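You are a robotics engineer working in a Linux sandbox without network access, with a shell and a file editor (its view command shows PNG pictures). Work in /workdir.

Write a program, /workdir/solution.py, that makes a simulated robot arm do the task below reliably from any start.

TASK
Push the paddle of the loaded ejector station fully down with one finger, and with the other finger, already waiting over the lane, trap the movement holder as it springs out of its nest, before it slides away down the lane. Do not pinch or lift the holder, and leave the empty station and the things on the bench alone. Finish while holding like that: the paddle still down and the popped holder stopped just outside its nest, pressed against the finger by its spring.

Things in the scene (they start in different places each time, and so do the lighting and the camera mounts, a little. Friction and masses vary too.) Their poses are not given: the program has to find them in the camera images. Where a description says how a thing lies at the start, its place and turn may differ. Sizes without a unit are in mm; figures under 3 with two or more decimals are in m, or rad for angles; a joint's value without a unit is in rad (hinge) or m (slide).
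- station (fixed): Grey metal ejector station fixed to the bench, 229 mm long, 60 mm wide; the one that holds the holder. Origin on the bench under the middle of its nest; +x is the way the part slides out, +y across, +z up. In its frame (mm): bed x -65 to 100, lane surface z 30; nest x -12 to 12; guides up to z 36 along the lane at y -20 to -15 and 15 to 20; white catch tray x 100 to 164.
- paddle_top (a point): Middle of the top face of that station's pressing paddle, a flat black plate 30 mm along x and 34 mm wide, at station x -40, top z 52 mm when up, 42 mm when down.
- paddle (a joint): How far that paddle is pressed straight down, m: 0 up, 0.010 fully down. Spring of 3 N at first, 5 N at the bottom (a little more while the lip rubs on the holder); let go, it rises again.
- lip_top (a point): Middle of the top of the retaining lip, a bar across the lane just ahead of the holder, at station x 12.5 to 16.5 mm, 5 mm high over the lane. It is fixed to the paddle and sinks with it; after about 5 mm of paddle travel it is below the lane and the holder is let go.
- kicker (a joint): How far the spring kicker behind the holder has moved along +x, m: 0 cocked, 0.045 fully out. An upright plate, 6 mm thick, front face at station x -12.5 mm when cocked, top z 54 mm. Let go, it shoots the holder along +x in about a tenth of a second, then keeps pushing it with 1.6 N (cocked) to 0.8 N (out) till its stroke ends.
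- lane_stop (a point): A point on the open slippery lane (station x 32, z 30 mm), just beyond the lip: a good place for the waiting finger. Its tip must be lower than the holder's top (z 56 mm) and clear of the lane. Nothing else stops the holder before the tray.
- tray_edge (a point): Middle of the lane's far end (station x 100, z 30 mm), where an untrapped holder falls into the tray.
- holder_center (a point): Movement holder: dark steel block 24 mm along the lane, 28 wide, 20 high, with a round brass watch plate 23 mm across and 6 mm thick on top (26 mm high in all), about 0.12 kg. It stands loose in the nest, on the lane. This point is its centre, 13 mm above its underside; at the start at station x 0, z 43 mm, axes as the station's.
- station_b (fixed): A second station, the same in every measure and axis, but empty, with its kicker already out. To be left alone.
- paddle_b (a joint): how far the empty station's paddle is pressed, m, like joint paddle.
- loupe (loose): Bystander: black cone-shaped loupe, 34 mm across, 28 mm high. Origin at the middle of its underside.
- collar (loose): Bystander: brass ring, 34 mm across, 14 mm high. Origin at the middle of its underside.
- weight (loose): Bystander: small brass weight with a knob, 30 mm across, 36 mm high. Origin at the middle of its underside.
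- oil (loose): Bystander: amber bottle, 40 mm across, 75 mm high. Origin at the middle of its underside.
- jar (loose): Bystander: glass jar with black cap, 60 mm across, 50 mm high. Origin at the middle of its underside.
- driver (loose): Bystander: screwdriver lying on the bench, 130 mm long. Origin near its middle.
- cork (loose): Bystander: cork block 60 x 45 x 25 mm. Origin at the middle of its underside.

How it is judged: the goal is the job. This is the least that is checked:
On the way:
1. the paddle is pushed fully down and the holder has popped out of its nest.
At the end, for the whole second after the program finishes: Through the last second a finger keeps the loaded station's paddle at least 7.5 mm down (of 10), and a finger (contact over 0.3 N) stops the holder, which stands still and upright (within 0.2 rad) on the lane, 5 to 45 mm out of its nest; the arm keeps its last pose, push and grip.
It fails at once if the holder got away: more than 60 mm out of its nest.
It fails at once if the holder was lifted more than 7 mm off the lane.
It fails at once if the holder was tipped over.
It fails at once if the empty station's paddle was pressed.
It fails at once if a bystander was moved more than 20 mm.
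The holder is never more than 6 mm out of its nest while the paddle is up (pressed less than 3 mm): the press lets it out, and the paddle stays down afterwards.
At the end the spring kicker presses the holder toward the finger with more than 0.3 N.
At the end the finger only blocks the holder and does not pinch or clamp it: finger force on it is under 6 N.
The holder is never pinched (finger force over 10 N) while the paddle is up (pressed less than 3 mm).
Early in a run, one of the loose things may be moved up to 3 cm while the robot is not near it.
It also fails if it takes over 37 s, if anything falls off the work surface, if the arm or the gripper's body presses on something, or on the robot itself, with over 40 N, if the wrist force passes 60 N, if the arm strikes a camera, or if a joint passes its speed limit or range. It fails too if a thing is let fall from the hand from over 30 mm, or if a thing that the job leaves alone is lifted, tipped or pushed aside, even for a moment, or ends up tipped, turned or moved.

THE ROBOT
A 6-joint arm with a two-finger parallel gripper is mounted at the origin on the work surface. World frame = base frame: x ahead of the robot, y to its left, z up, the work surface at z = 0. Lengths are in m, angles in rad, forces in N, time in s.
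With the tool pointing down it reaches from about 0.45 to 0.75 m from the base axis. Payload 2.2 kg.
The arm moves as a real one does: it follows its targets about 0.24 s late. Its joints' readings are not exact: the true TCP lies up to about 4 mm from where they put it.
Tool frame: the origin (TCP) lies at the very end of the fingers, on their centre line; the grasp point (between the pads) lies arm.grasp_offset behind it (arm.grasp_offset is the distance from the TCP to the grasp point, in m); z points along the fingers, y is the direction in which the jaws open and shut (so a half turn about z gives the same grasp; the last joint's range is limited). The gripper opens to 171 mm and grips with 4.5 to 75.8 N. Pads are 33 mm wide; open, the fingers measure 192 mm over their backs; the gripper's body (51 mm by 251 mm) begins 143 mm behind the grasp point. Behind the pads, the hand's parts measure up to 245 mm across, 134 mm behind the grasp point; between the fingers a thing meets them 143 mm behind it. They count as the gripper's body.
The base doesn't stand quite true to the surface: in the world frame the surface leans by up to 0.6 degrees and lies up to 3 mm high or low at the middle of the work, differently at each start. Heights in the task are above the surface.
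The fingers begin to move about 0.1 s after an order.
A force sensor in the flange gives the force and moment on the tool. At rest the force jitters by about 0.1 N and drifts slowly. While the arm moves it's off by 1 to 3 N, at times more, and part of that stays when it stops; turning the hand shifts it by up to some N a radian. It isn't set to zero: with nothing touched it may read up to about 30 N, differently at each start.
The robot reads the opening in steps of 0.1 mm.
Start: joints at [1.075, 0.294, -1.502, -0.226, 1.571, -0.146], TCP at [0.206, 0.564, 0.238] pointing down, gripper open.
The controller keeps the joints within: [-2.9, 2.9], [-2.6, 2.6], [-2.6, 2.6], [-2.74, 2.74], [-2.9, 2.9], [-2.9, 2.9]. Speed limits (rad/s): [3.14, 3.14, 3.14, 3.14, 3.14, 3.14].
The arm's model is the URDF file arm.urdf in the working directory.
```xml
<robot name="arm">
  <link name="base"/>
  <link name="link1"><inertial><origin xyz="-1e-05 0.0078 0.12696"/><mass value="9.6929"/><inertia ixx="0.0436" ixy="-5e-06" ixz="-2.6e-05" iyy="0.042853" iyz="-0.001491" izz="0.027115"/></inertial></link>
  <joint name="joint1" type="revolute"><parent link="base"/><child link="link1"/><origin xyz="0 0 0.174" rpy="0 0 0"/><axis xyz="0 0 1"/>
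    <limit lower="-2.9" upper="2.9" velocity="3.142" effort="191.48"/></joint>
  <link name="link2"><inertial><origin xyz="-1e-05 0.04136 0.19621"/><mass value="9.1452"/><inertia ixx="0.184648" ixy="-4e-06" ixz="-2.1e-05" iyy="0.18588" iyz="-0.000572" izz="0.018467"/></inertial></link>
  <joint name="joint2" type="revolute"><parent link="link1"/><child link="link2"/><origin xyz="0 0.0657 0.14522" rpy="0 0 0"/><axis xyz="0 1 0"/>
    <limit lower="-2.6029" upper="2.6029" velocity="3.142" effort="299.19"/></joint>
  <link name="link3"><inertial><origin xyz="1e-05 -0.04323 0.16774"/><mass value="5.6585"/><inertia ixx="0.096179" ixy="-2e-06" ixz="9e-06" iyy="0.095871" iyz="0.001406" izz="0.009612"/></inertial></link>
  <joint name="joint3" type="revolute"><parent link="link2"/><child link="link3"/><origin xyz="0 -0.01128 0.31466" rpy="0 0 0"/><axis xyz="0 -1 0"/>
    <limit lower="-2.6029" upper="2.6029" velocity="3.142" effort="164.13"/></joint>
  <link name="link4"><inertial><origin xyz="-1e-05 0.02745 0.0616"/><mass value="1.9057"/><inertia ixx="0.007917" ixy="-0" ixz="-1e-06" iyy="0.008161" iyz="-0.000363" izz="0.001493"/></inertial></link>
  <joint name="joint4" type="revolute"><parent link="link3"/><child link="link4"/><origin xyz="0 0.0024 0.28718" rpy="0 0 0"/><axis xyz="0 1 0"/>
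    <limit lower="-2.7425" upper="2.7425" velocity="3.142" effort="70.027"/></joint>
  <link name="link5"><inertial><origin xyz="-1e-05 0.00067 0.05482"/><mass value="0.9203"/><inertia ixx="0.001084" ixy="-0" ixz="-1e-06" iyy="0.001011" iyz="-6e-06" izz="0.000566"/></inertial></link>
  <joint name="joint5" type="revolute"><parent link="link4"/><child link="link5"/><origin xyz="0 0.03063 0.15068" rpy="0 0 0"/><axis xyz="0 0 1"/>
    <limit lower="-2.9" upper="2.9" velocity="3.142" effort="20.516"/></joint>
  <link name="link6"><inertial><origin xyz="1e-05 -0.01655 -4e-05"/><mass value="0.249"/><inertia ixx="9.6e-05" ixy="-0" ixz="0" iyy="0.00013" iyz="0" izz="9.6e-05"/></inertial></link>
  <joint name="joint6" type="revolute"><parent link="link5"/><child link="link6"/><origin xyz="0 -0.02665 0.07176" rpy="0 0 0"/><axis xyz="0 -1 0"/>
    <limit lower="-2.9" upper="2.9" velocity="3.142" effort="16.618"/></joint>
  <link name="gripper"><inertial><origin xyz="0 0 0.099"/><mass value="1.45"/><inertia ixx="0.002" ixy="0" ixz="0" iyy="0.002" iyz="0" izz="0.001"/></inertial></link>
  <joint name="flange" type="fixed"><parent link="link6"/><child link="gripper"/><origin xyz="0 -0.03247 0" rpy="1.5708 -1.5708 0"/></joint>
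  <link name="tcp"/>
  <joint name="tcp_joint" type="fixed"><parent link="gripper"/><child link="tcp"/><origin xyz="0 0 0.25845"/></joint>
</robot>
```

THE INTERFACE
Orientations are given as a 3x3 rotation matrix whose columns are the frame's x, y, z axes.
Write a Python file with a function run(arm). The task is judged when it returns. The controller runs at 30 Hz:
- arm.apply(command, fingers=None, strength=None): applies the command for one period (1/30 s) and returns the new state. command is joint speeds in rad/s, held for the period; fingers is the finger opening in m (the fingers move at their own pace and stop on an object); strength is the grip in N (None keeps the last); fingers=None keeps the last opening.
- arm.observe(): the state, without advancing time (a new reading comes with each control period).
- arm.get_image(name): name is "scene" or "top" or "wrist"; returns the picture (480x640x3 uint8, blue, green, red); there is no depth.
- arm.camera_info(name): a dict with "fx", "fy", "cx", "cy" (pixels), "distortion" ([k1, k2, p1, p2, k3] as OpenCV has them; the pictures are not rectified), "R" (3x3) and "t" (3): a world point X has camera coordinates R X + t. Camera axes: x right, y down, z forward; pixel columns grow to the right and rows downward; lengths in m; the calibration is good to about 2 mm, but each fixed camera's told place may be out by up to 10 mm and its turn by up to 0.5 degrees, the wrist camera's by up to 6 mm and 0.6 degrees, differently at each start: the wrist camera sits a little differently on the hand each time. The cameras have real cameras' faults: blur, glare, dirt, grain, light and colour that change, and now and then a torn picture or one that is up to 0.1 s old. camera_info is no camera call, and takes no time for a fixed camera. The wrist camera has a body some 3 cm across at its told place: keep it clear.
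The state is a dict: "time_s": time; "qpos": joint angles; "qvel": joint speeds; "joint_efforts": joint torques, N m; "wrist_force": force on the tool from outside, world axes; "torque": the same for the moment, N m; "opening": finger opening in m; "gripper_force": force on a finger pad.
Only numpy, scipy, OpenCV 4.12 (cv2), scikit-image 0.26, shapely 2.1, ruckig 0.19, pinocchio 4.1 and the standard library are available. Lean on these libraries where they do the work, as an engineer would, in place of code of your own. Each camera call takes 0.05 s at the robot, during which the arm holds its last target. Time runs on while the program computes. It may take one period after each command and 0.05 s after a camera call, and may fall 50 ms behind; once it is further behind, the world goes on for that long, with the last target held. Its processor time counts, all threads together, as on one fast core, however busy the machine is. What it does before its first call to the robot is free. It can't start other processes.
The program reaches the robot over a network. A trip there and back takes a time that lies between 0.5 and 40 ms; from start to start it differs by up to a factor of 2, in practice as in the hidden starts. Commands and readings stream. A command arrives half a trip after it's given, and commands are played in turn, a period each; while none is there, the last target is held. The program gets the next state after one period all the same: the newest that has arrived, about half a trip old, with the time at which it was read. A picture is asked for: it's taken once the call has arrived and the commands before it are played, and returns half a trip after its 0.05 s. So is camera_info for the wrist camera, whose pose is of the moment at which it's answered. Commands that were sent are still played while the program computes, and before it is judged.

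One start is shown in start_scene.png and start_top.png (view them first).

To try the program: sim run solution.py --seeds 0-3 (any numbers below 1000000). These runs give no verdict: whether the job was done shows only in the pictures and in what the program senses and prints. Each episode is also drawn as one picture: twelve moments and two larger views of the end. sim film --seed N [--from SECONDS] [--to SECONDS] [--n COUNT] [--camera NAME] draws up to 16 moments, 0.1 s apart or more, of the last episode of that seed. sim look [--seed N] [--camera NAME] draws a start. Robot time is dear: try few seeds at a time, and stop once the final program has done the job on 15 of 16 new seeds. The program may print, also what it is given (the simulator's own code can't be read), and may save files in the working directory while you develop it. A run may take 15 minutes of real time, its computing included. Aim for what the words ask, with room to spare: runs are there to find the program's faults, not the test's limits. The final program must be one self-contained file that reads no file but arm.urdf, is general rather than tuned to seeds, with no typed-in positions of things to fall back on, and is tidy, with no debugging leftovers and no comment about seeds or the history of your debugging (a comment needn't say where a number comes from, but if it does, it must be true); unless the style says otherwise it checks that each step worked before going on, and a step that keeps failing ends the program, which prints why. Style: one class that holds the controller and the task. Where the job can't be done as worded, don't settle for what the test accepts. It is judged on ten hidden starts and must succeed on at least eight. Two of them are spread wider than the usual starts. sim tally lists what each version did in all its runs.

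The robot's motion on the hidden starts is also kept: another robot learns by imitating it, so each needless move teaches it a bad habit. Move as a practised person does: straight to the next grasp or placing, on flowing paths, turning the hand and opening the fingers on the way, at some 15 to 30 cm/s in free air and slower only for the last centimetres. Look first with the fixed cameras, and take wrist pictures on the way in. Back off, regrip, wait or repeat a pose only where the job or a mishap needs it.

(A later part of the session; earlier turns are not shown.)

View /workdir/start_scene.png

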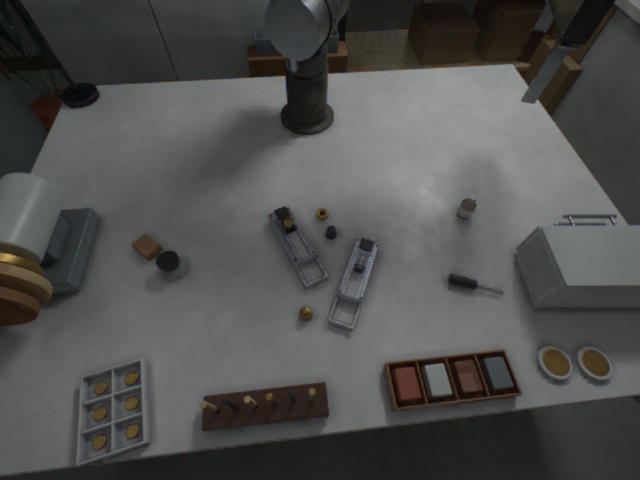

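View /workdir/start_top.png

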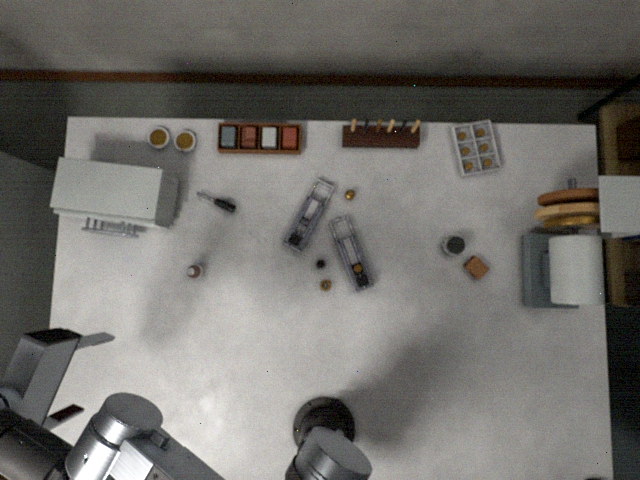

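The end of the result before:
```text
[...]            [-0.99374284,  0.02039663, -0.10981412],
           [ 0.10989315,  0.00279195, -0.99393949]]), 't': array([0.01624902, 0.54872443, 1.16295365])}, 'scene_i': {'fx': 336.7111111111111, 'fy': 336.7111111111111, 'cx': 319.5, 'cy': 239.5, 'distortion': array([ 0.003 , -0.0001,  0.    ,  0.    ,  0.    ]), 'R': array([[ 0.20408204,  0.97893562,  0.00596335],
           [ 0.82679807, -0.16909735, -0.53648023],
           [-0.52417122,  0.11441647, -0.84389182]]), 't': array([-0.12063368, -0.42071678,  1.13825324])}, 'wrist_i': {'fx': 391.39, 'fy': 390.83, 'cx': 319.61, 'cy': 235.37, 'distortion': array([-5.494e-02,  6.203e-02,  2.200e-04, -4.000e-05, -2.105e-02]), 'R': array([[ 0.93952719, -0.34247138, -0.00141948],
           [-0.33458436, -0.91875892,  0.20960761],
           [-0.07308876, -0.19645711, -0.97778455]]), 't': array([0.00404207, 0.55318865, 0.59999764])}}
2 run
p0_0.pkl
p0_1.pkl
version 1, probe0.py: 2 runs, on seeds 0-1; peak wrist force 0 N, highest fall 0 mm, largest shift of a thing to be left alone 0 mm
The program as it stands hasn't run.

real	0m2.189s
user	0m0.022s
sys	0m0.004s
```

```bash
cd /workdir; cat > a.py <<'E'
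import pickle,numpy as np,pinocchio as pin,cv2
np.set_printoptions(precision=4,suppress=True)
m=pin.buildModelFromUrdf('arm.urdf');D=m.createData();f=m.getFrameId('tcp')
for k in (0,1):
    d=pickle.load(open(f'data/p0_{k}.pkl','rb'))
    pin.framesForwardKinematics(m,D,d['s']['qpos']);T=D.oMf[f]
    print(T)
    for n in('top','scene','wrist'):
        i=d[n+'_i'];print(n,-i['R'].T@i['t'])
    i=d['wrist_i'];print(T.rotation.T@i['R'].T, T.rotation.T@(-i['R'].T@i['t']-T.translation))
    cv2.imwrite(f'w{k}.png',cv2.resize(d['wrist'][200:420],None,fx=3,fy=3,interpolation=cv2.INTER_CUBIC))
cv2.imwrite('m.png',np.vstack([cv2.imread('w0.png'),cv2.imread('w1.png')]))
E
python a.py
```

View /workdir/m.png

```text
  R =
    0.342734     0.939428  -0.00279077
    0.939416    -0.342744  -0.00484785
 -0.00551073 -0.000960175    -0.999984
  p = 0.204789 0.562116 0.237208

top [ 0.4304 -0.0176  1.2   ]
scene [ 0.9586 -0.0678  0.7836]
wrist [0.2259 0.6288 0.4765]
[[ 0.0002 -0.9809 -0.1945]
 [ 1.      0.      0.0011]
 [-0.0011 -0.1945  0.9809]] [ 0.0685 -0.0033 -0.2396]
  R =
   0.342637    0.939437 -0.00759897
   0.939341   -0.342712  -0.0136486
 -0.0154262 -0.00246153   -0.999878
  p = 0.202894 0.558736 0.232192

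top [0.4178 0.0018 1.2162]
scene [ 0.9691 -0.0833  0.7356]
wrist [0.2251 0.6275 0.4707]
[[ 0.0002 -0.9809 -0.1945]
 [ 1.      0.      0.0011]
 [-0.001  -0.1945  0.9809]] [ 0.0685 -0.0033 -0.2396]
```

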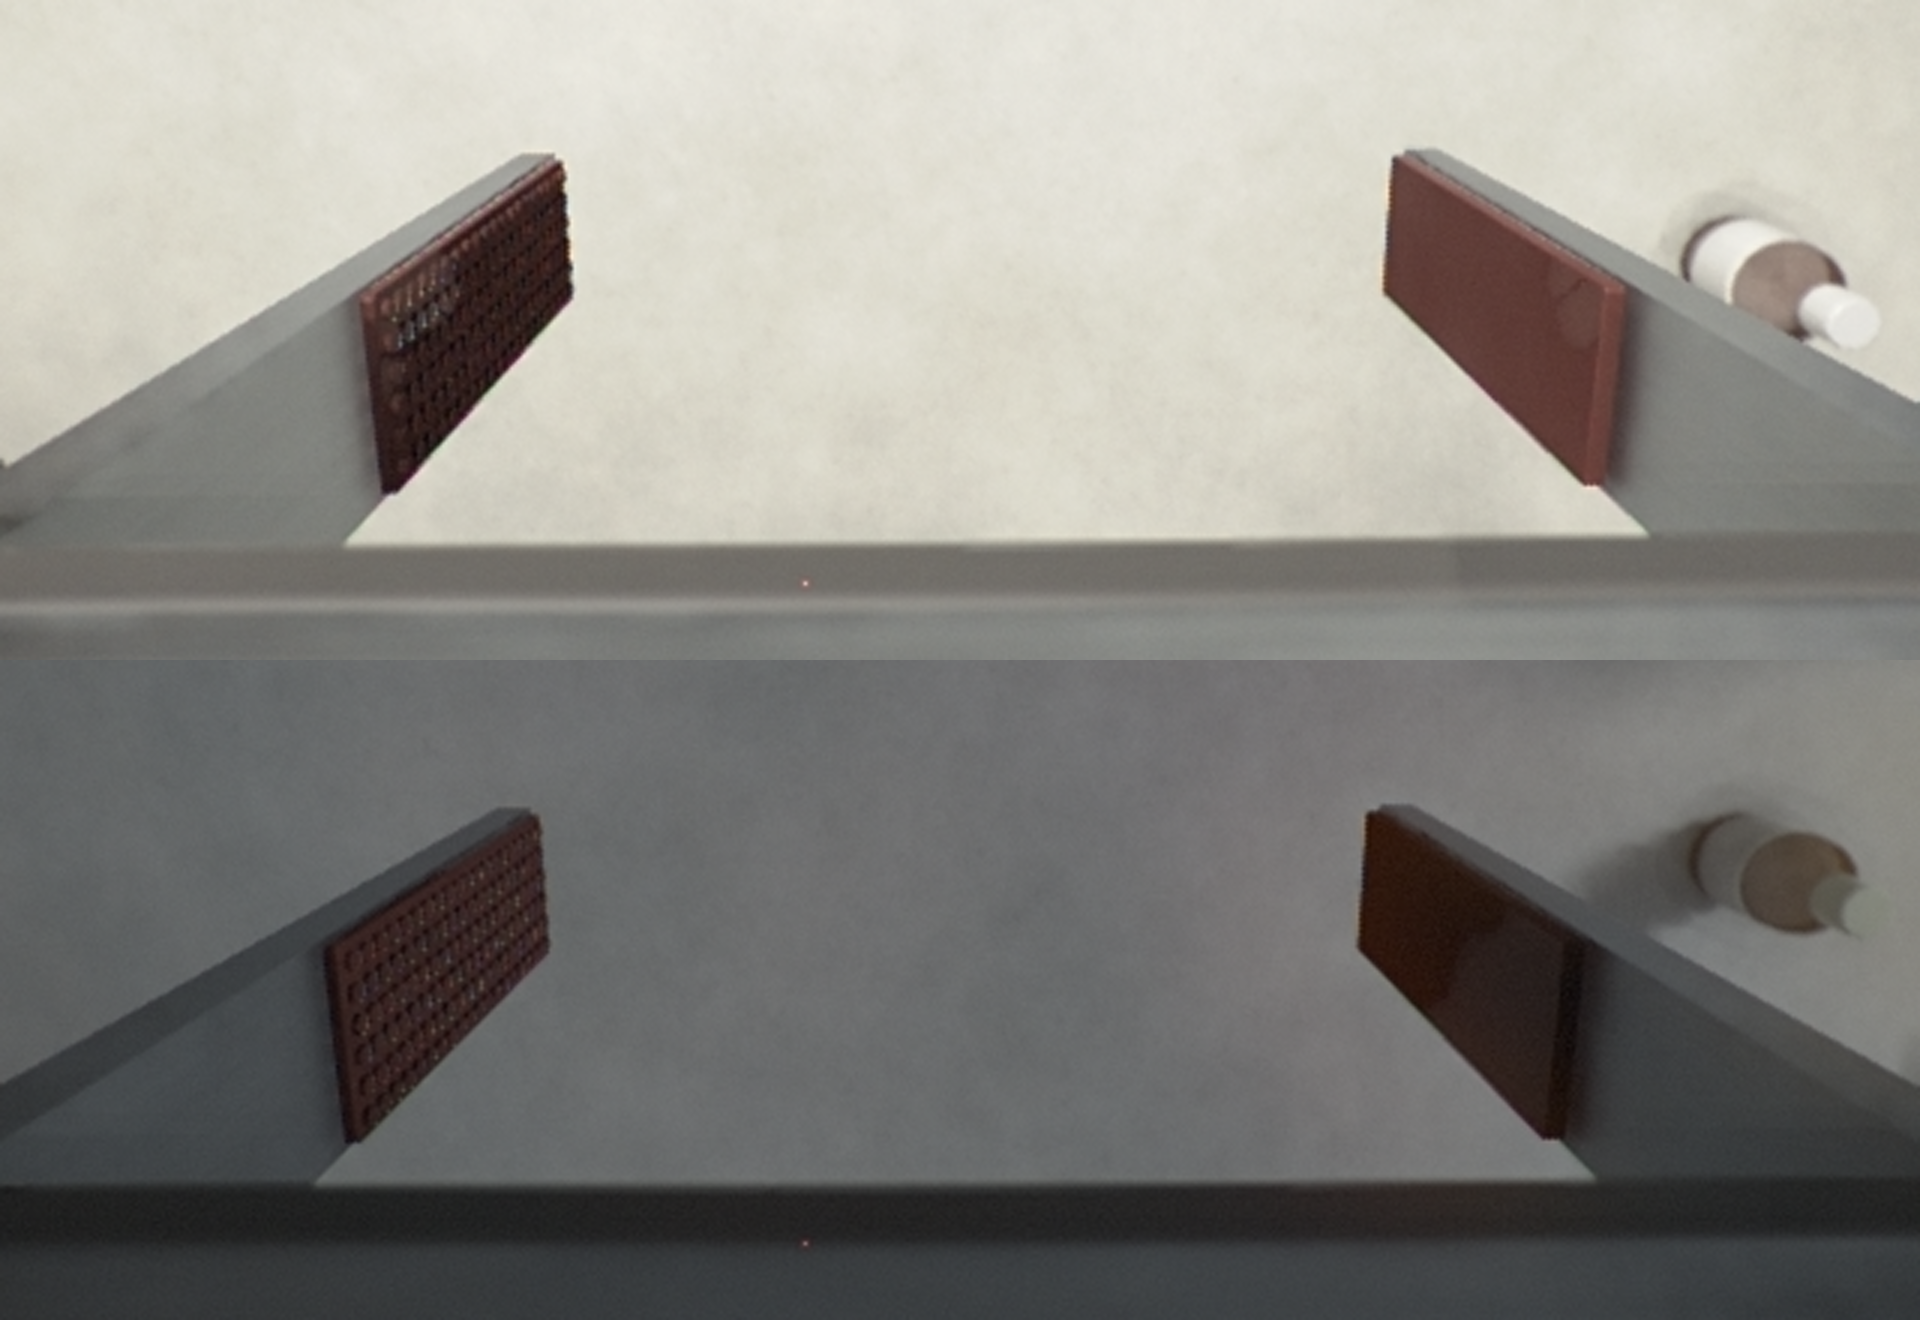

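```bash
cd /workdir; cat > a.py <<'E'
import pickle,numpy as np,cv2
def back(i,u,v,z):
    c=-i['R'].T@i['t'];r=i['R'].T@np.array([(u-i['cx'])/i['fx'],(v-i['cy'])/i['fy'],1]);return c+r*(z-c[2])/r[2]
d=pickle.load(open('data/p0_1.pkl','rb'))
a=back(d['top_i'],120+591/2,90+315/2,.056);b=back(d['top_i'],120+540/2,90+225/2,.02);print(a,np.arctan2(*(b-a)[1::-1]))
E
python a.py
cat > probe1.py <<'E'
import pickle,time,os,numpy as np,pinocchio as pin
m=pin.buildModelFromUrdf('arm.urdf');D=m.createData();f=m.getFrameId('tcp')
def fk(q):
    pin.framesForwardKinematics(m,D,q);return D.oMf[f].copy()
def ik(q,p,yaw):
    y=np.array([np.cos(yaw),np.sin(yaw),0]);z=np.array([0,0,-1.]);R=np.c_[np.cross(y,z),y,z]
    for _ in range(5):
        T=fk(q);e=np.r_[p-T.translation,pin.log3(R@T.rotation.T)]
        q=q+np.linalg.solve(pin.computeFrameJacobian(m,D,q,f,pin.LOCAL_WORLD_ALIGNED),e)
    return q
def run(arm):
    d=dict(log=[],pics=[])
    s=arm.observe();q=s['qpos'].copy();T=fk(q)
    cur=np.r_[T.translation,np.arctan2(T.rotation[1,1],T.rotation[0,1])]
    def pic():
        t0=arm.observe()['time_s'];im=arm.get_image('wrist');s1=arm.observe();i=arm.camera_info('wrist');s2=arm.observe()
        print(t0,s1['time_s'],s2['time_s']);d['pics'].append((im,i,s2))
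    pic()
    def go(g,dur,w=.5):
        nonlocal q,cur
        n=int(dur*30)
        for k in range(1,n+int(w*30)+1):
            u=min(k/n,1);x=cur+(g-cur)*(10*u**3-15*u**4+6*u**5)
            q2=ik(q,x[:3],x[3]);s=arm.apply((q2-q)*30,fingers=.064);q=q2
            d['log'].append((q.copy(),s))
        cur=g
    X,Y,yaw=GOAL
    go(np.array([X,Y,.16,yaw]),3.5);pic()
    go(np.array([X,Y,.11,yaw]),.6);pic()
    go(np.array([X,Y,.075,yaw]),.6);pic()
    pickle.dump(d,open('data/p1.pkl','wb'))
E
```

```text
[ 0.51383707 -0.27068243  0.056     ] 0.4179060016830846
```

```bash
cd /workdir; echo "GOAL=(0.514,-0.271,0.42)" >> probe1.py; sim run probe1.py --seeds 1; cat > a.py <<'E'
import pickle,numpy as np,cv2
from probe1 import fk
np.set_printoptions(precision=4,suppress=True,linewidth=200)
d=pickle.load(open('data/p1.pkl','rb'))
for q,s in d['log'][::5]: print(round(s['time_s'],3),fk(q).translation,fk(s['qpos']).translation,s['wrist_force'],s['opening'])
ims=[cv2.resize(p[0][100:420,120:560],None,fx=3,fy=3,interpolation=cv2.INTER_CUBIC) for p in d['pics'][1:]]
cv2.imwrite('m.png',np.vstack(ims[:2]));cv2.imwrite('m2.png',ims[2])
E
python a.py
```

View /workdir/m.png

```text
seed 1: ran (7.72 s)
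  peaks (forces smoothed over 0.04 s; joint_speed as a share of its limit): {'wrist_N': 1.39, 'joint_speed': 0.51}
  printed:
    0.0 0.05 0.0583
    4.0583 4.1083 4.1083
    5.2083 5.2583 5.2667
    6.3667 6.4167 6.4167
seed 1 drawn, picture: /workdir/pics/film_3_1.png
1 run
0.092 [0.2029 0.5587 0.2322] [0.2029 0.5587 0.2322] [ 1.2991 -9.3868 -4.1204] 0.171465
0.258 [0.2034 0.5573 0.2321] [0.2037 0.5602 0.2339] [ 1.5081 -8.4845 -4.7623] 0.16353
0.425 [0.2059 0.5506 0.2315] [0.2048 0.5613 0.2369] [ 0.9474 -8.3237 -3.9268] 0.14306
0.592 [0.2115 0.5357 0.2302] [0.2074 0.557  0.2371] [ 1.1074 -8.4624 -4.3085] 0.12190000000000001
0.758 [0.2209 0.5107 0.228 ] [0.2125 0.5452 0.2367] [ 1.0685 -7.5965 -5.5596] 0.10074
0.925 [0.2343 0.4749 0.2249] [0.2209 0.5241 0.2352] [ 0.3035 -7.8263 -5.0521] 0.07958
1.092 [0.2517 0.4286 0.2209] [0.2334 0.4925 0.233 ] [-0.0121 -7.4615 -3.9446] 0.06486
1.258 [0.2726 0.3727 0.216 ] [0.2501 0.4504 0.2301] [ 1.4715 -6.9514 -4.4233] 0.064055
1.425 [0.2966 0.3089 0.2105] [0.2707 0.3981 0.2263] [ 4.0819 -6.8342 -4.9737] 0.064055
1.592 [0.3227 0.2392 0.2044] [0.2948 0.3372 0.2217] [ 0.3584 -5.7168 -5.6193] 0.064055
1.758 [0.3501 0.1661 0.198 ] [0.3216 0.2698 0.2165] [ 0.4466 -8.2584 -4.0618] 0.064055
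1.925 [0.3778 0.0922 0.1916] [0.3489 0.1977 0.2099] [ 3.4521 -7.8143 -3.372 ] 0.064055
2.092 [0.4048 0.0201 0.1853] [0.3769 0.1238 0.2036] [ 3.2365 -7.8784 -4.8954] 0.064055
2.258 [ 0.4302 -0.0475  0.1794] [0.4032 0.0508 0.1968] [ 4.3054 -6.3548 -4.7586] 0.064055
2.425 [ 0.453  -0.1084  0.1741] [ 0.4285 -0.0192  0.1909] [ 2.275  -8.6419 -3.9563] 0.064055
2.592 [ 0.4726 -0.1606  0.1696] [ 0.4511 -0.0834  0.1852] [ 2.8132 -6.0104 -4.1693] 0.064055
2.758 [ 0.4884 -0.2028  0.1659] [ 0.4708 -0.1399  0.1799] [ 1.7254 -8.1899 -1.7216] 0.064055
2.925 [ 0.5002 -0.2342  0.1632] [ 0.4871 -0.1869  0.1752] [ 2.0417 -7.729  -3.5582] 0.064055
3.092 [ 0.508  -0.2551  0.1614] [ 0.5003 -0.2235  0.1719] [ 2.5452 -7.3334 -5.7931] 0.064055
3.258 [ 0.5123 -0.2664  0.1604] [ 0.5091 -0.2491  0.1691] [ 3.4456 -6.9362 -4.6442] 0.064055
3.425 [ 0.5138 -0.2706  0.16  ] [ 0.5147 -0.2645  0.1675] [ 3.5931 -6.472  -4.0615] 0.064055
3.592 [ 0.514 -0.271  0.16 ] [ 0.5176 -0.2716  0.1665] [ 3.0115 -6.6625 -4.8781] 0.064055
3.758 [ 0.514 -0.271  0.16 ] [ 0.5187 -0.2739  0.1664] [ 2.729  -6.389  -5.0077] 0.064055
3.925 [ 0.514 -0.271  0.16 ] [ 0.519  -0.2745  0.1663] [ 2.497  -6.3963 -4.2895] 0.064055
4.142 [ 0.514  -0.271   0.1599] [ 0.519  -0.2747  0.1661] [ 2.4477 -6.0031 -4.3766] 0.064055
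4.308 [ 0.514  -0.271   0.1495] [ 0.5191 -0.2748  0.166 ] [ 2.4586 -6.26   -4.3558] 0.064055
4.475 [ 0.514  -0.271   0.1249] [ 0.5206 -0.2758  0.1606] [ 2.7609 -7.1553 -2.2719] 0.064055
4.642 [ 0.514  -0.271   0.1106] [ 0.5194 -0.275   0.1392] [ 3.8773 -7.2722 -3.5788] 0.064055
4.808 [ 0.514 -0.271  0.11 ] [ 0.5183 -0.2744  0.1209] [ 2.8256 -6.6761 -4.676 ] 0.064055
4.975 [ 0.514 -0.271  0.11 ] [ 0.5195 -0.2753  0.1176] [ 2.6754 -7.4694 -3.7811] 0.064055
5.142 [ 0.514 -0.271  0.11 ] [ 0.5197 -0.2754  0.1169] [ 3.0202 -6.8867 -3.3611] 0.064055
5.367 [ 0.514  -0.271   0.1088] [ 0.5195 -0.2752  0.1162] [ 2.7649 -6.4534 -3.2949] 0.064055
5.533 [ 0.514  -0.271   0.0961] [ 0.5199 -0.2754  0.1154] [ 3.1099 -6.5571 -2.7805] 0.064055
5.7 [ 0.514  -0.271   0.0797] [ 0.52   -0.2756  0.1065] [ 2.2804 -7.4326 -3.7169] 0.064055
5.867 [ 0.514 -0.271  0.075] [ 0.5189 -0.2748  0.0902] [ 2.8805 -6.8547 -4.5752] 0.064055
6.033 [ 0.514 -0.271  0.075] [ 0.519  -0.2748  0.0823] [ 2.616  -7.4257 -3.8164] 0.064055
6.2 [ 0.514 -0.271  0.075] [ 0.5199 -0.2755  0.0817] [ 2.1866 -6.5026 -3.8265] 0.064055
6.367 [ 0.514 -0.271  0.075] [ 0.5198 -0.2754  0.0812] [ 1.9102 -6.8784 -4.3397] 0.064055
```

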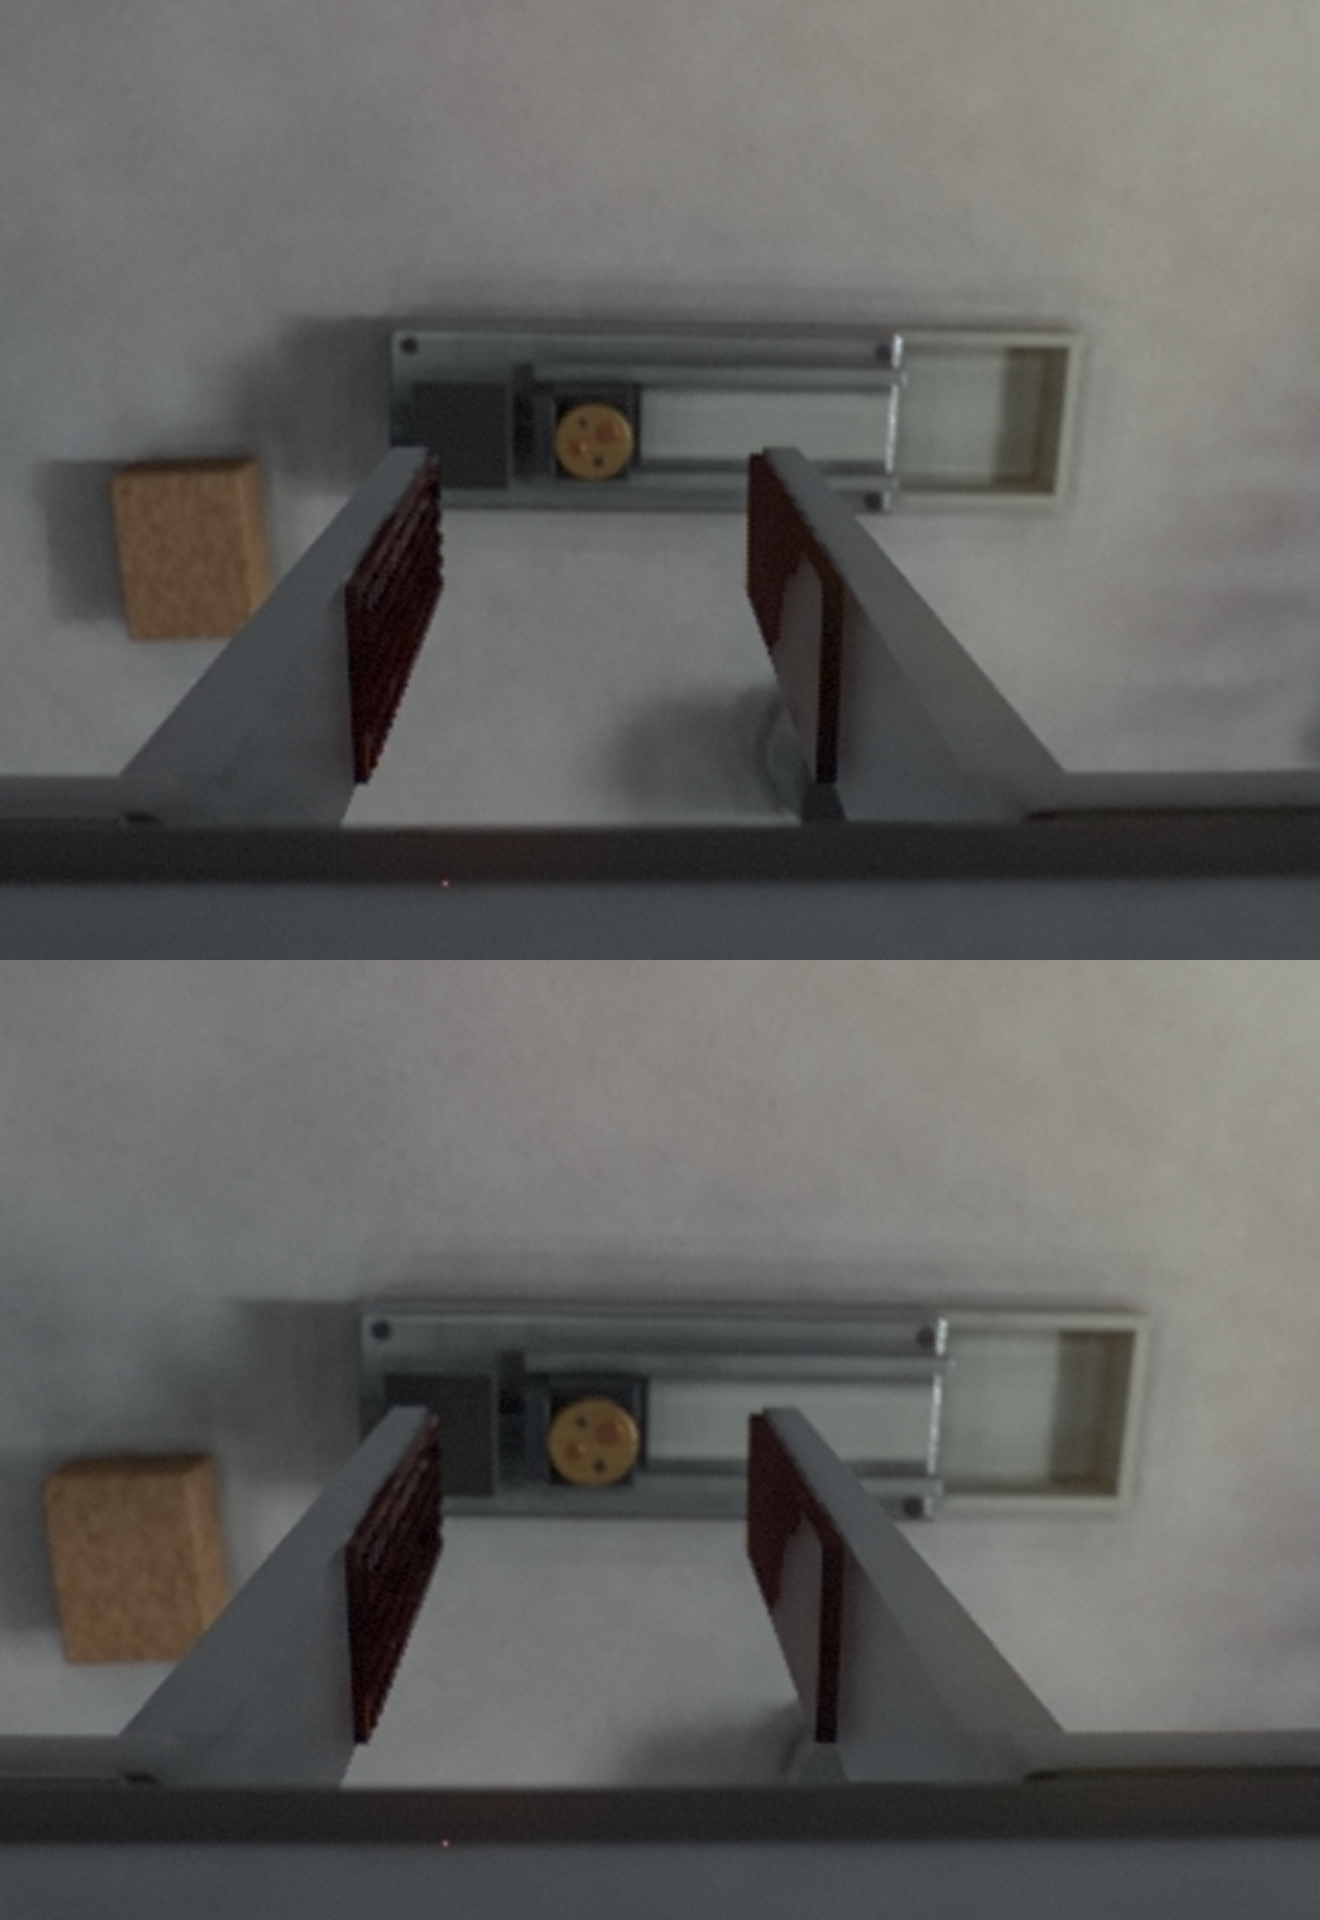

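```bash
cd /workdir; cat > a.py <<'E'
import pickle,numpy as np,cv2
np.set_printoptions(precision=1,suppress=True,linewidth=200)
d=pickle.load(open('data/p1.pkl','rb'))
t=np.array([s['time_s'] for q,s in d['log']]);Q=np.array([q for q,s in d['log']]);M=np.array([s['qpos'] for q,s in d['log']])
for k in range(0,len(t),3):
    Qd=np.array([np.interp(t[k]-.24,t,Q[:,j]) for j in range(6)])
    print('%.2f'%t[k],(M[k]-Qd)*1e3,(Q[k]-Q[k-1])*3e4 if k else '',d['log'][k][1]['joint_efforts'])
E
python a.py; python -c "import matplotlib"
```

View /workdir/pics/film_3_1.png

```text
0.09 [-0.1 12.7 29.2 32.   0.2 -0.1]  [ -0.4 -46.3  27.9  -6.3  -0.1  -0. ]
0.19 [-0.2 11.9 27.2 28.8  0.2 -0.1] [-10.2 -18.2 -26.3  -8.    0.  -17.1] [ -0.3 -53.2  22.3  -9.1  -0.1   0. ]
0.29 [ 0.   5.5 17.2 12.3  0.3 -0.1] [-33.1 -58.9 -84.6 -25.8   0.  -55.4] [ -1.5 -44.7  27.2  -7.   -0.2  -0.1]
0.39 [-0.2  0.5 10.6  2.6  0.3 -1.2] [ -67.  -117.5 -167.9  -50.4    0.  -111.7] [ -2.9 -45.3  25.4  -7.3  -0.2  -0.2]
0.49 [-1.1 -2.1  6.6 -2.5  0.2 -2.9] [-110.5 -189.1 -267.4  -78.3    0.  -183.1] [ -3.1 -48.7  24.2  -7.5  -0.2  -0.2]
0.59 [-2.2 -3.9  3.7 -5.3  0.1 -4.6] [-163.  -268.6 -373.9 -105.2    0.  -267.5] [ -3.5 -50.5  23.6  -7.7  -0.3  -0.2]
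0.69 [-3.4 -5.7  1.6 -6.8  0.  -6.4] [-224.4 -351.4 -478.1 -126.8    0.  -363.4] [ -3.8 -50.8  23.   -7.7  -0.3  -0.2]
0.79 [-4.6 -7.2  0.1 -7.5  0.  -8. ] [-295.1 -433.  -571.9 -138.9    0.  -470. ] [ -4.1 -49.9  22.7  -7.7  -0.3  -0.3]
0.89 [-5.6 -8.3 -0.5 -7.4  0.  -9.5] [-375.7 -509.7 -648.4 -138.6    0.  -586.9] [ -4.5 -49.   22.6  -7.7  -0.3  -0.3]
0.99 [ -6.6  -9.   -0.4  -6.9   0.  -10.9] [-467.2 -578.  -702.  -124.1    0.  -713.8] [ -4.8 -47.2  22.7  -7.6  -0.3  -0.3]
1.09 [ -7.7  -9.6   0.3  -6.1   0.  -12.3] [-570.2 -633.6 -729.   -95.4    0.  -850.5] [ -5.  -44.5  23.   -7.6  -0.3  -0.3]
1.19 [ -9.  -10.    1.5  -5.    0.  -13.8] [-684.3 -671.4 -726.7  -55.2    0.  -995.8] [ -5.4 -41.   23.5  -7.5  -0.3  -0.3]
1.29 [-10.3 -10.1   3.2  -3.8   0.  -15.2] [ -807.5  -684.1  -694.2   -10.1     0.  -1146.8] [ -5.7 -36.8  24.1  -7.4  -0.3  -0.3]
1.39 [-11.6  -9.8   5.2  -2.8   0.  -16.6] [ -934.4  -662.   -632.5    29.5     0.  -1297.8] [ -6.  -31.8  24.8  -7.4  -0.3  -0.3]
1.49 [-12.8  -9.1   7.4  -2.1  -0.  -17.8] [-1055.8  -593.9  -544.8    49.1     0.  -1438.8] [ -6.3 -26.   25.6  -7.4  -0.3  -0.3]
1.59 [-13.7  -7.6   9.7  -2.5  -0.  -18.6] [-1157.8  -471.   -436.6    34.4     0.  -1555.6] [ -6.4 -19.4  26.5  -6.6  -0.3  -0.4]
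1.69 [-13.8  -5.2  12.   -5.2  -0.1 -18.5] [-1224.2  -291.8  -314.    -22.1     0.  -1631.7] [ -6.2 -12.   27.   -5.7  -0.3  -0.3]
1.79 [-13.   -2.   13.9  -7.3  -0.1 -17.4] [-1241.4   -68.6  -182.1  -113.6     0.  -1653.5] [-5.6 -5.  27.9 -6.1 -0.2 -0.3]
1.89 [-11.1   1.7  15.7  -9.4  -0.2 -14.8] [-1204.7   172.3   -44.4  -216.8     0.  -1615.8] [-4.6  1.3 28.2 -8.1 -0.2 -0.3]
1.99 [ -8.1   5.2  16.9 -11.3  -0.3 -11. ] [-1120.6   396.6    96.1  -300.6     0.  -1525.5] [-3.2  4.8 29.1 -8.2 -0.2 -0.2]
2.09 [ -4.6   7.   18.  -12.9  -0.4  -6.4] [-1004.4   574.4   234.1  -340.3     0.  -1397.9] [-1.5 13.  29.2 -8.2 -0.2 -0.2]
2.19 [ -1.    6.6  18.6 -13.   -0.5  -1.9] [ -873.8   689.7   360.9  -328.8     0.  -1250.7] [-0.2 11.4 32.9 -7.6 -0.2 -0.2]
2.29 [ 1.9  5.7 17.6 -9.9 -0.5  1.9] [ -742.9   743.1   467.   -276.1     0.  -1098.7] [ 0.6  4.4 33.9 -8.1 -0.2 -0.1]
2.39 [ 3.8  3.5 18.  -7.  -0.5  4.6] [-620.8  745.8  544.3 -201.4    0.  -951.2] [ 1.2 -2.2 32.2 -7.5 -0.2 -0.1]
2.49 [ 4.7  0.8 17.4 -3.7 -0.5  6.3] [-511.7  711.9  588.9 -123.     0.  -813. ] [ 1.4 -9.6 31.6 -7.4 -0.2 -0.1]
2.59 [ 4.9 -1.7 16.  -1.4 -0.5  7. ] [-416.5  653.9  600.1  -53.8    0.  -685.7] [  1.4 -16.5  30.6  -7.3  -0.1  -0.1]
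2.69 [ 4.6 -3.7 14.2 -0.3 -0.6  7.2] [-334.4  580.9  580.3   -0.7    0.  -569.3] [  1.3 -22.6  29.6  -7.2  -0.1  -0.1]
2.79 [ 4.1 -5.1 12.  -0.2 -0.6  7.1] [-263.9  499.   533.4   34.4    0.  -463.1] [  1.2 -27.8  28.7  -7.3  -0.1  -0.1]
2.89 [ 3.5 -6.1  9.7 -0.8 -0.6  6.9] [-203.5  412.6  465.    52.4    0.  -366.4] [  1.1 -32.2  27.8  -7.3  -0.1  -0.1]
2.99 [ 2.9 -6.7  7.5 -2.2 -0.6  6.6] [-151.7  325.3  381.6   56.3    0.  -279. ] [  0.9 -35.8  27.2  -6.5  -0.1  -0.1]
3.09 [ 2.4 -7.2  5.7 -4.9 -0.6  6.2] [-107.5  240.6  290.7   50.1    0.  -201. ] [  0.8 -38.4  26.4  -5.6  -0.1  -0.1]
3.19 [ 1.9 -7.3  4.  -5.8 -0.6  5.9] [ -70.4  162.4  200.2   37.8    0.  -133.2] [  0.6 -40.6  26.3  -5.9  -0.1  -0.1]
3.29 [ 1.5 -7.4  2.8 -6.7 -0.6  5.5] [-40.3  94.9 118.4  23.5   0.  -76.9] [  0.4 -41.9  26.1  -5.9  -0.1  -0.1]
3.39 [ 1.4 -7.   2.6 -6.9 -0.6  4.9] [-17.8  42.4  53.2  10.8   0.  -34.1] [  0.3 -42.1  26.2  -5.9  -0.1  -0.1]
3.49 [ 1.6 -6.   3.3 -6.9 -0.6  4.3] [-3.9  9.4 11.8  2.4  0.  -7.5] [ -0.2 -42.4  26.3  -5.9  -0.   -0.1]
3.59 [ 1.6 -4.9  4.4 -6.6 -0.6  3.5] [-0. -0. -0.  0.  0.  0.] [ -0.6 -41.6  26.9  -5.9   0.1  -0.1]
3.69 [ 1.4 -3.7  5.9 -6.3 -0.5  2.4] [ 0.  0.  0. -0.  0.  0.] [ -1.  -39.9  27.5  -5.9   0.1  -0.1]
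3.79 [ 1.  -2.3  7.7 -5.9 -0.5  1.2] [ 0. -0. -0. -0.  0.  0.] [ -1.3 -38.7  28.   -5.9   0.2  -0.2]
3.89 [ 0.6 -1.4  8.9 -5.7 -0.5  0.5] [ 0. -0.  0.  0.  0.  0.] [ -1.4 -38.2  28.2  -5.9   0.2  -0.2]
3.99 [ 0.4 -0.8  9.5 -5.5 -0.4  0.2] [ 0. -0. -0. -0.  0.  0.] [ -1.4 -38.1  28.3  -5.9   0.2  -0.2]
4.14 [ 0.1 -0.4  9.9 -5.5 -0.3  0. ] [-0.   3.7 -4.2 -7.9  0.   0. ] [ -1.5 -38.1  28.3  -5.9   0.2  -0.2]
4.24 [ 0.1 -0.2 10.  -5.4 -0.3 -0. ] [  -0.    98.1 -107.5 -205.6   -0.     0. ] [ -1.5 -37.5  28.   -6.2   0.2  -0.2]
4.34 [ 0.1  0.8 10.  -6.8 -0.2 -0. ] [   0.   225.4 -218.5 -443.9    0.     0. ] [ -1.6 -32.9  21.5  -8.6   0.2  -0.2]
4.44 [  0.1   4.5   6.8 -18.1  -0.2  -0. ] [   0.   285.3 -230.1 -515.4   -0.     0. ] [ -1.7 -27.   19.   -7.9   0.2  -0.2]
4.54 [  0.1   7.2   4.6 -21.1  -0.2  -0. ] [   0.   221.6 -150.  -371.5    0.     0. ] [ -1.8 -30.9  21.6  -8.    0.2  -0.2]
4.64 [  0.    5.7   7.7 -12.9  -0.2  -0. ] [  -0.    73.3  -45.  -118.3   -0.     0. ] [ -1.5 -39.6  23.9  -7.6   0.2  -0.1]
4.74 [-0.1  0.5 12.3  0.1 -0.2 -0. ] [ 0. -0.  0.  0.  0.  0.] [ -1.3 -47.8  25.3  -7.2   0.2  -0.2]
4.84 [-0.2 -3.8 14.5  7.9 -0.2 -0. ] [ 0. -0. -0. -0.  0.  0.] [ -1.2 -49.6  25.3  -7.5   0.2  -0.2]
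4.94 [-0.2 -3.5 13.9  3.1 -0.2  0. ] [ 0. -0.  0.  0.  0.  0.] [ -1.1 -43.3  22.9  -7.3   0.2  -0.2]
5.04 [-0.1 -2.4 12.6 -2.  -0.2 -0. ] [-0.  0. -0. -0.  0.  0.] [ -1.  -40.3  22.   -7.4   0.2  -0.2]
5.14 [-0.1 -1.6 11.4 -3.9 -0.2 -0. ] [-0. -0.  0.  0.  0.  0.] [ -0.9 -40.3  22.3  -7.6   0.2  -0.2]
5.30 [-0.1 -0.7 10.6 -5.  -0.2 -0. ] [ 0.   3.4 -2.  -5.4  0.   0. ] [ -0.7 -40.3  22.1  -7.6   0.2  -0.2]
5.40 [-0.1 -0.4 10.4 -5.3 -0.2 -0. ] [   0.    88.9  -52.3 -141.2    0.     0. ] [ -0.6 -39.7  22.   -7.7   0.2  -0.2]
5.50 [-0.1  0.5  9.9 -7.5 -0.2 -0. ] [  -0.   198.1 -106.1 -304.2   -0.     0. ] [ -0.5 -35.5  20.8  -8.    0.2  -0.2]
5.60 [ -0.1   4.1   8.  -14.6  -0.1  -0. ] [   0.   241.  -111.2 -352.2    0.     0. ] [ -0.5 -31.4  19.6  -7.9   0.2  -0.2]
5.70 [ -0.1   6.3   7.2 -16.7  -0.1  -0. ] [  -0.   181.2  -72.1 -253.3    0.    -0. ] [ -0.4 -34.   20.2  -7.8   0.2  -0.2]
5.80 [ -0.1   5.    8.4 -11.2  -0.1  -0. ] [  0.   59.  -21.6 -80.6   0.    0. ] [ -0.3 -42.   21.7  -7.6   0.2  -0.2]
5.90 [-0.2  0.7 10.5 -2.2 -0.1 -0. ] [-0. -0. -0.  0.  0.  0.] [ -0.2 -49.2  22.6  -7.4   0.2  -0.2]
6.00 [-0.2 -3.3 12.   3.  -0.1 -0. ] [-0.  0.  0. -0.  0.  0.] [ -0.  -48.9  22.1  -7.5   0.2  -0.2]
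6.10 [-0.1 -3.  11.9  0.  -0.1 -0. ] [-0. -0. -0. -0.  0.  0.] [  0.1 -44.2  20.8  -7.4   0.2  -0.2]
6.20 [-0.1 -1.9 11.3 -3.3 -0.1 -0. ] [-0. -0. -0.  0.  0. -0.] [  0.2 -42.1  20.4  -7.5   0.2  -0.2]
6.30 [-0.1 -1.3 10.8 -4.5 -0.1 -0. ] [-0.  0.  0. -0.  0.  0.] [  0.3 -42.   20.5  -7.6   0.2  -0.2]
Traceback (most recent call last):
  File "<string>", line 1, in <module>
    import matplotlib
ModuleNotFoundError: No module named 'matplotlib'
```

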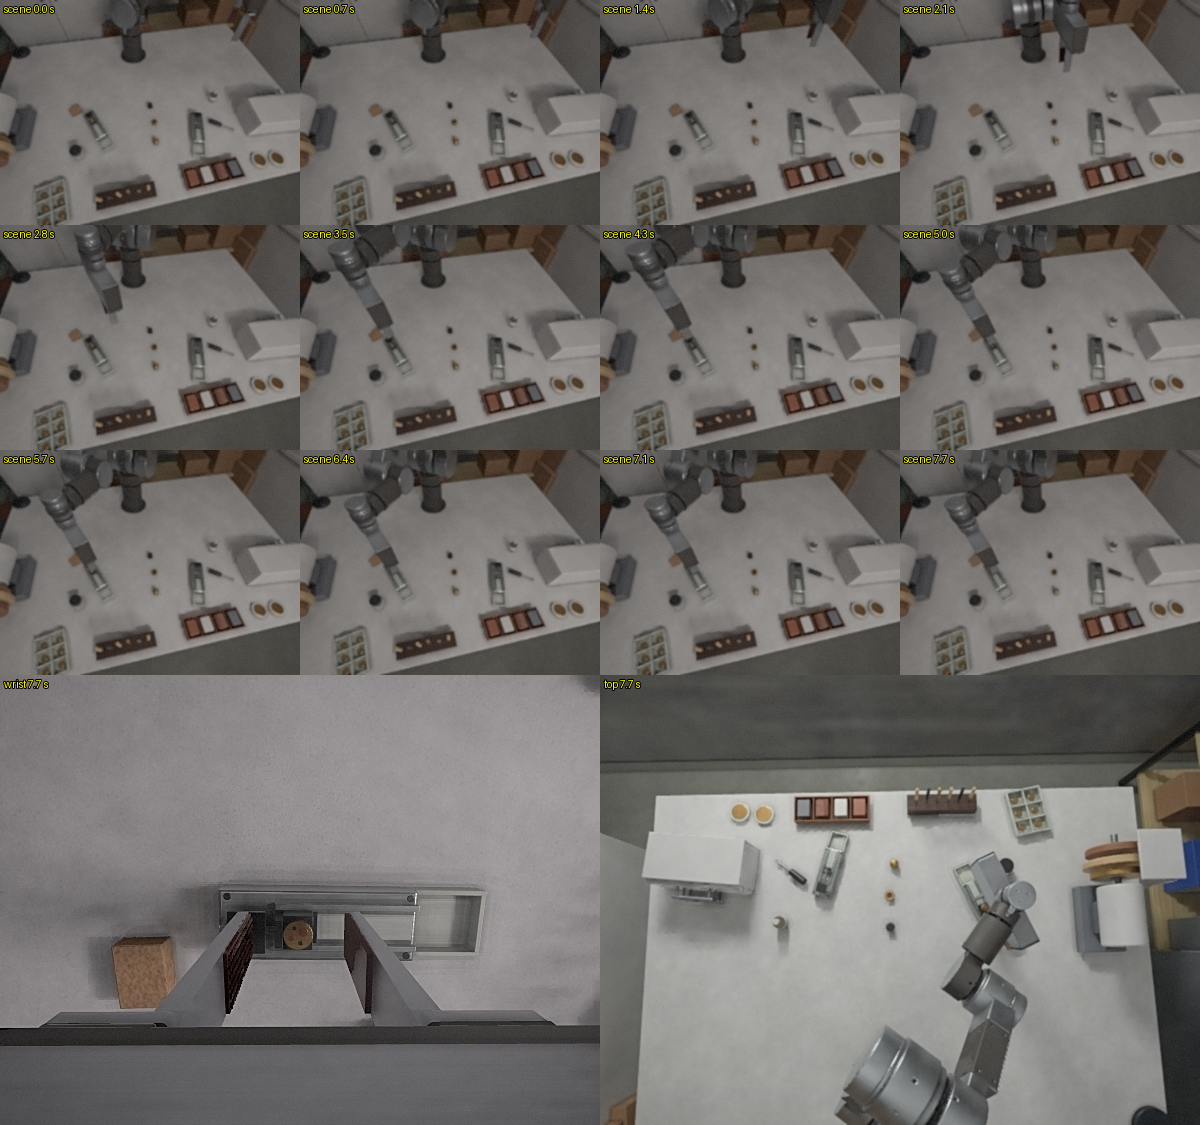

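```bash
cd /workdir; mkdir -p looks; time (for s in $(seq 0 47); do for c in top scene wrist; do f=$(sim look --seed $s --camera $c | sed 's/picture: //'); mv $f looks/${c}_$s.png; done; done); python -c "
import cv2,numpy as np
ims=[cv2.imread(f'looks/wrist_{i}.png')[200:400,60:600] for i in range(24)]
cv2.imwrite('m.png',np.vstack([np.hstack(ims[i:i+3]) for i in range(0,24,3)]))
"
```

View /workdir/m.png

```text

real	2m21.857s
user	0m3.852s
sys	0m0.975s
```

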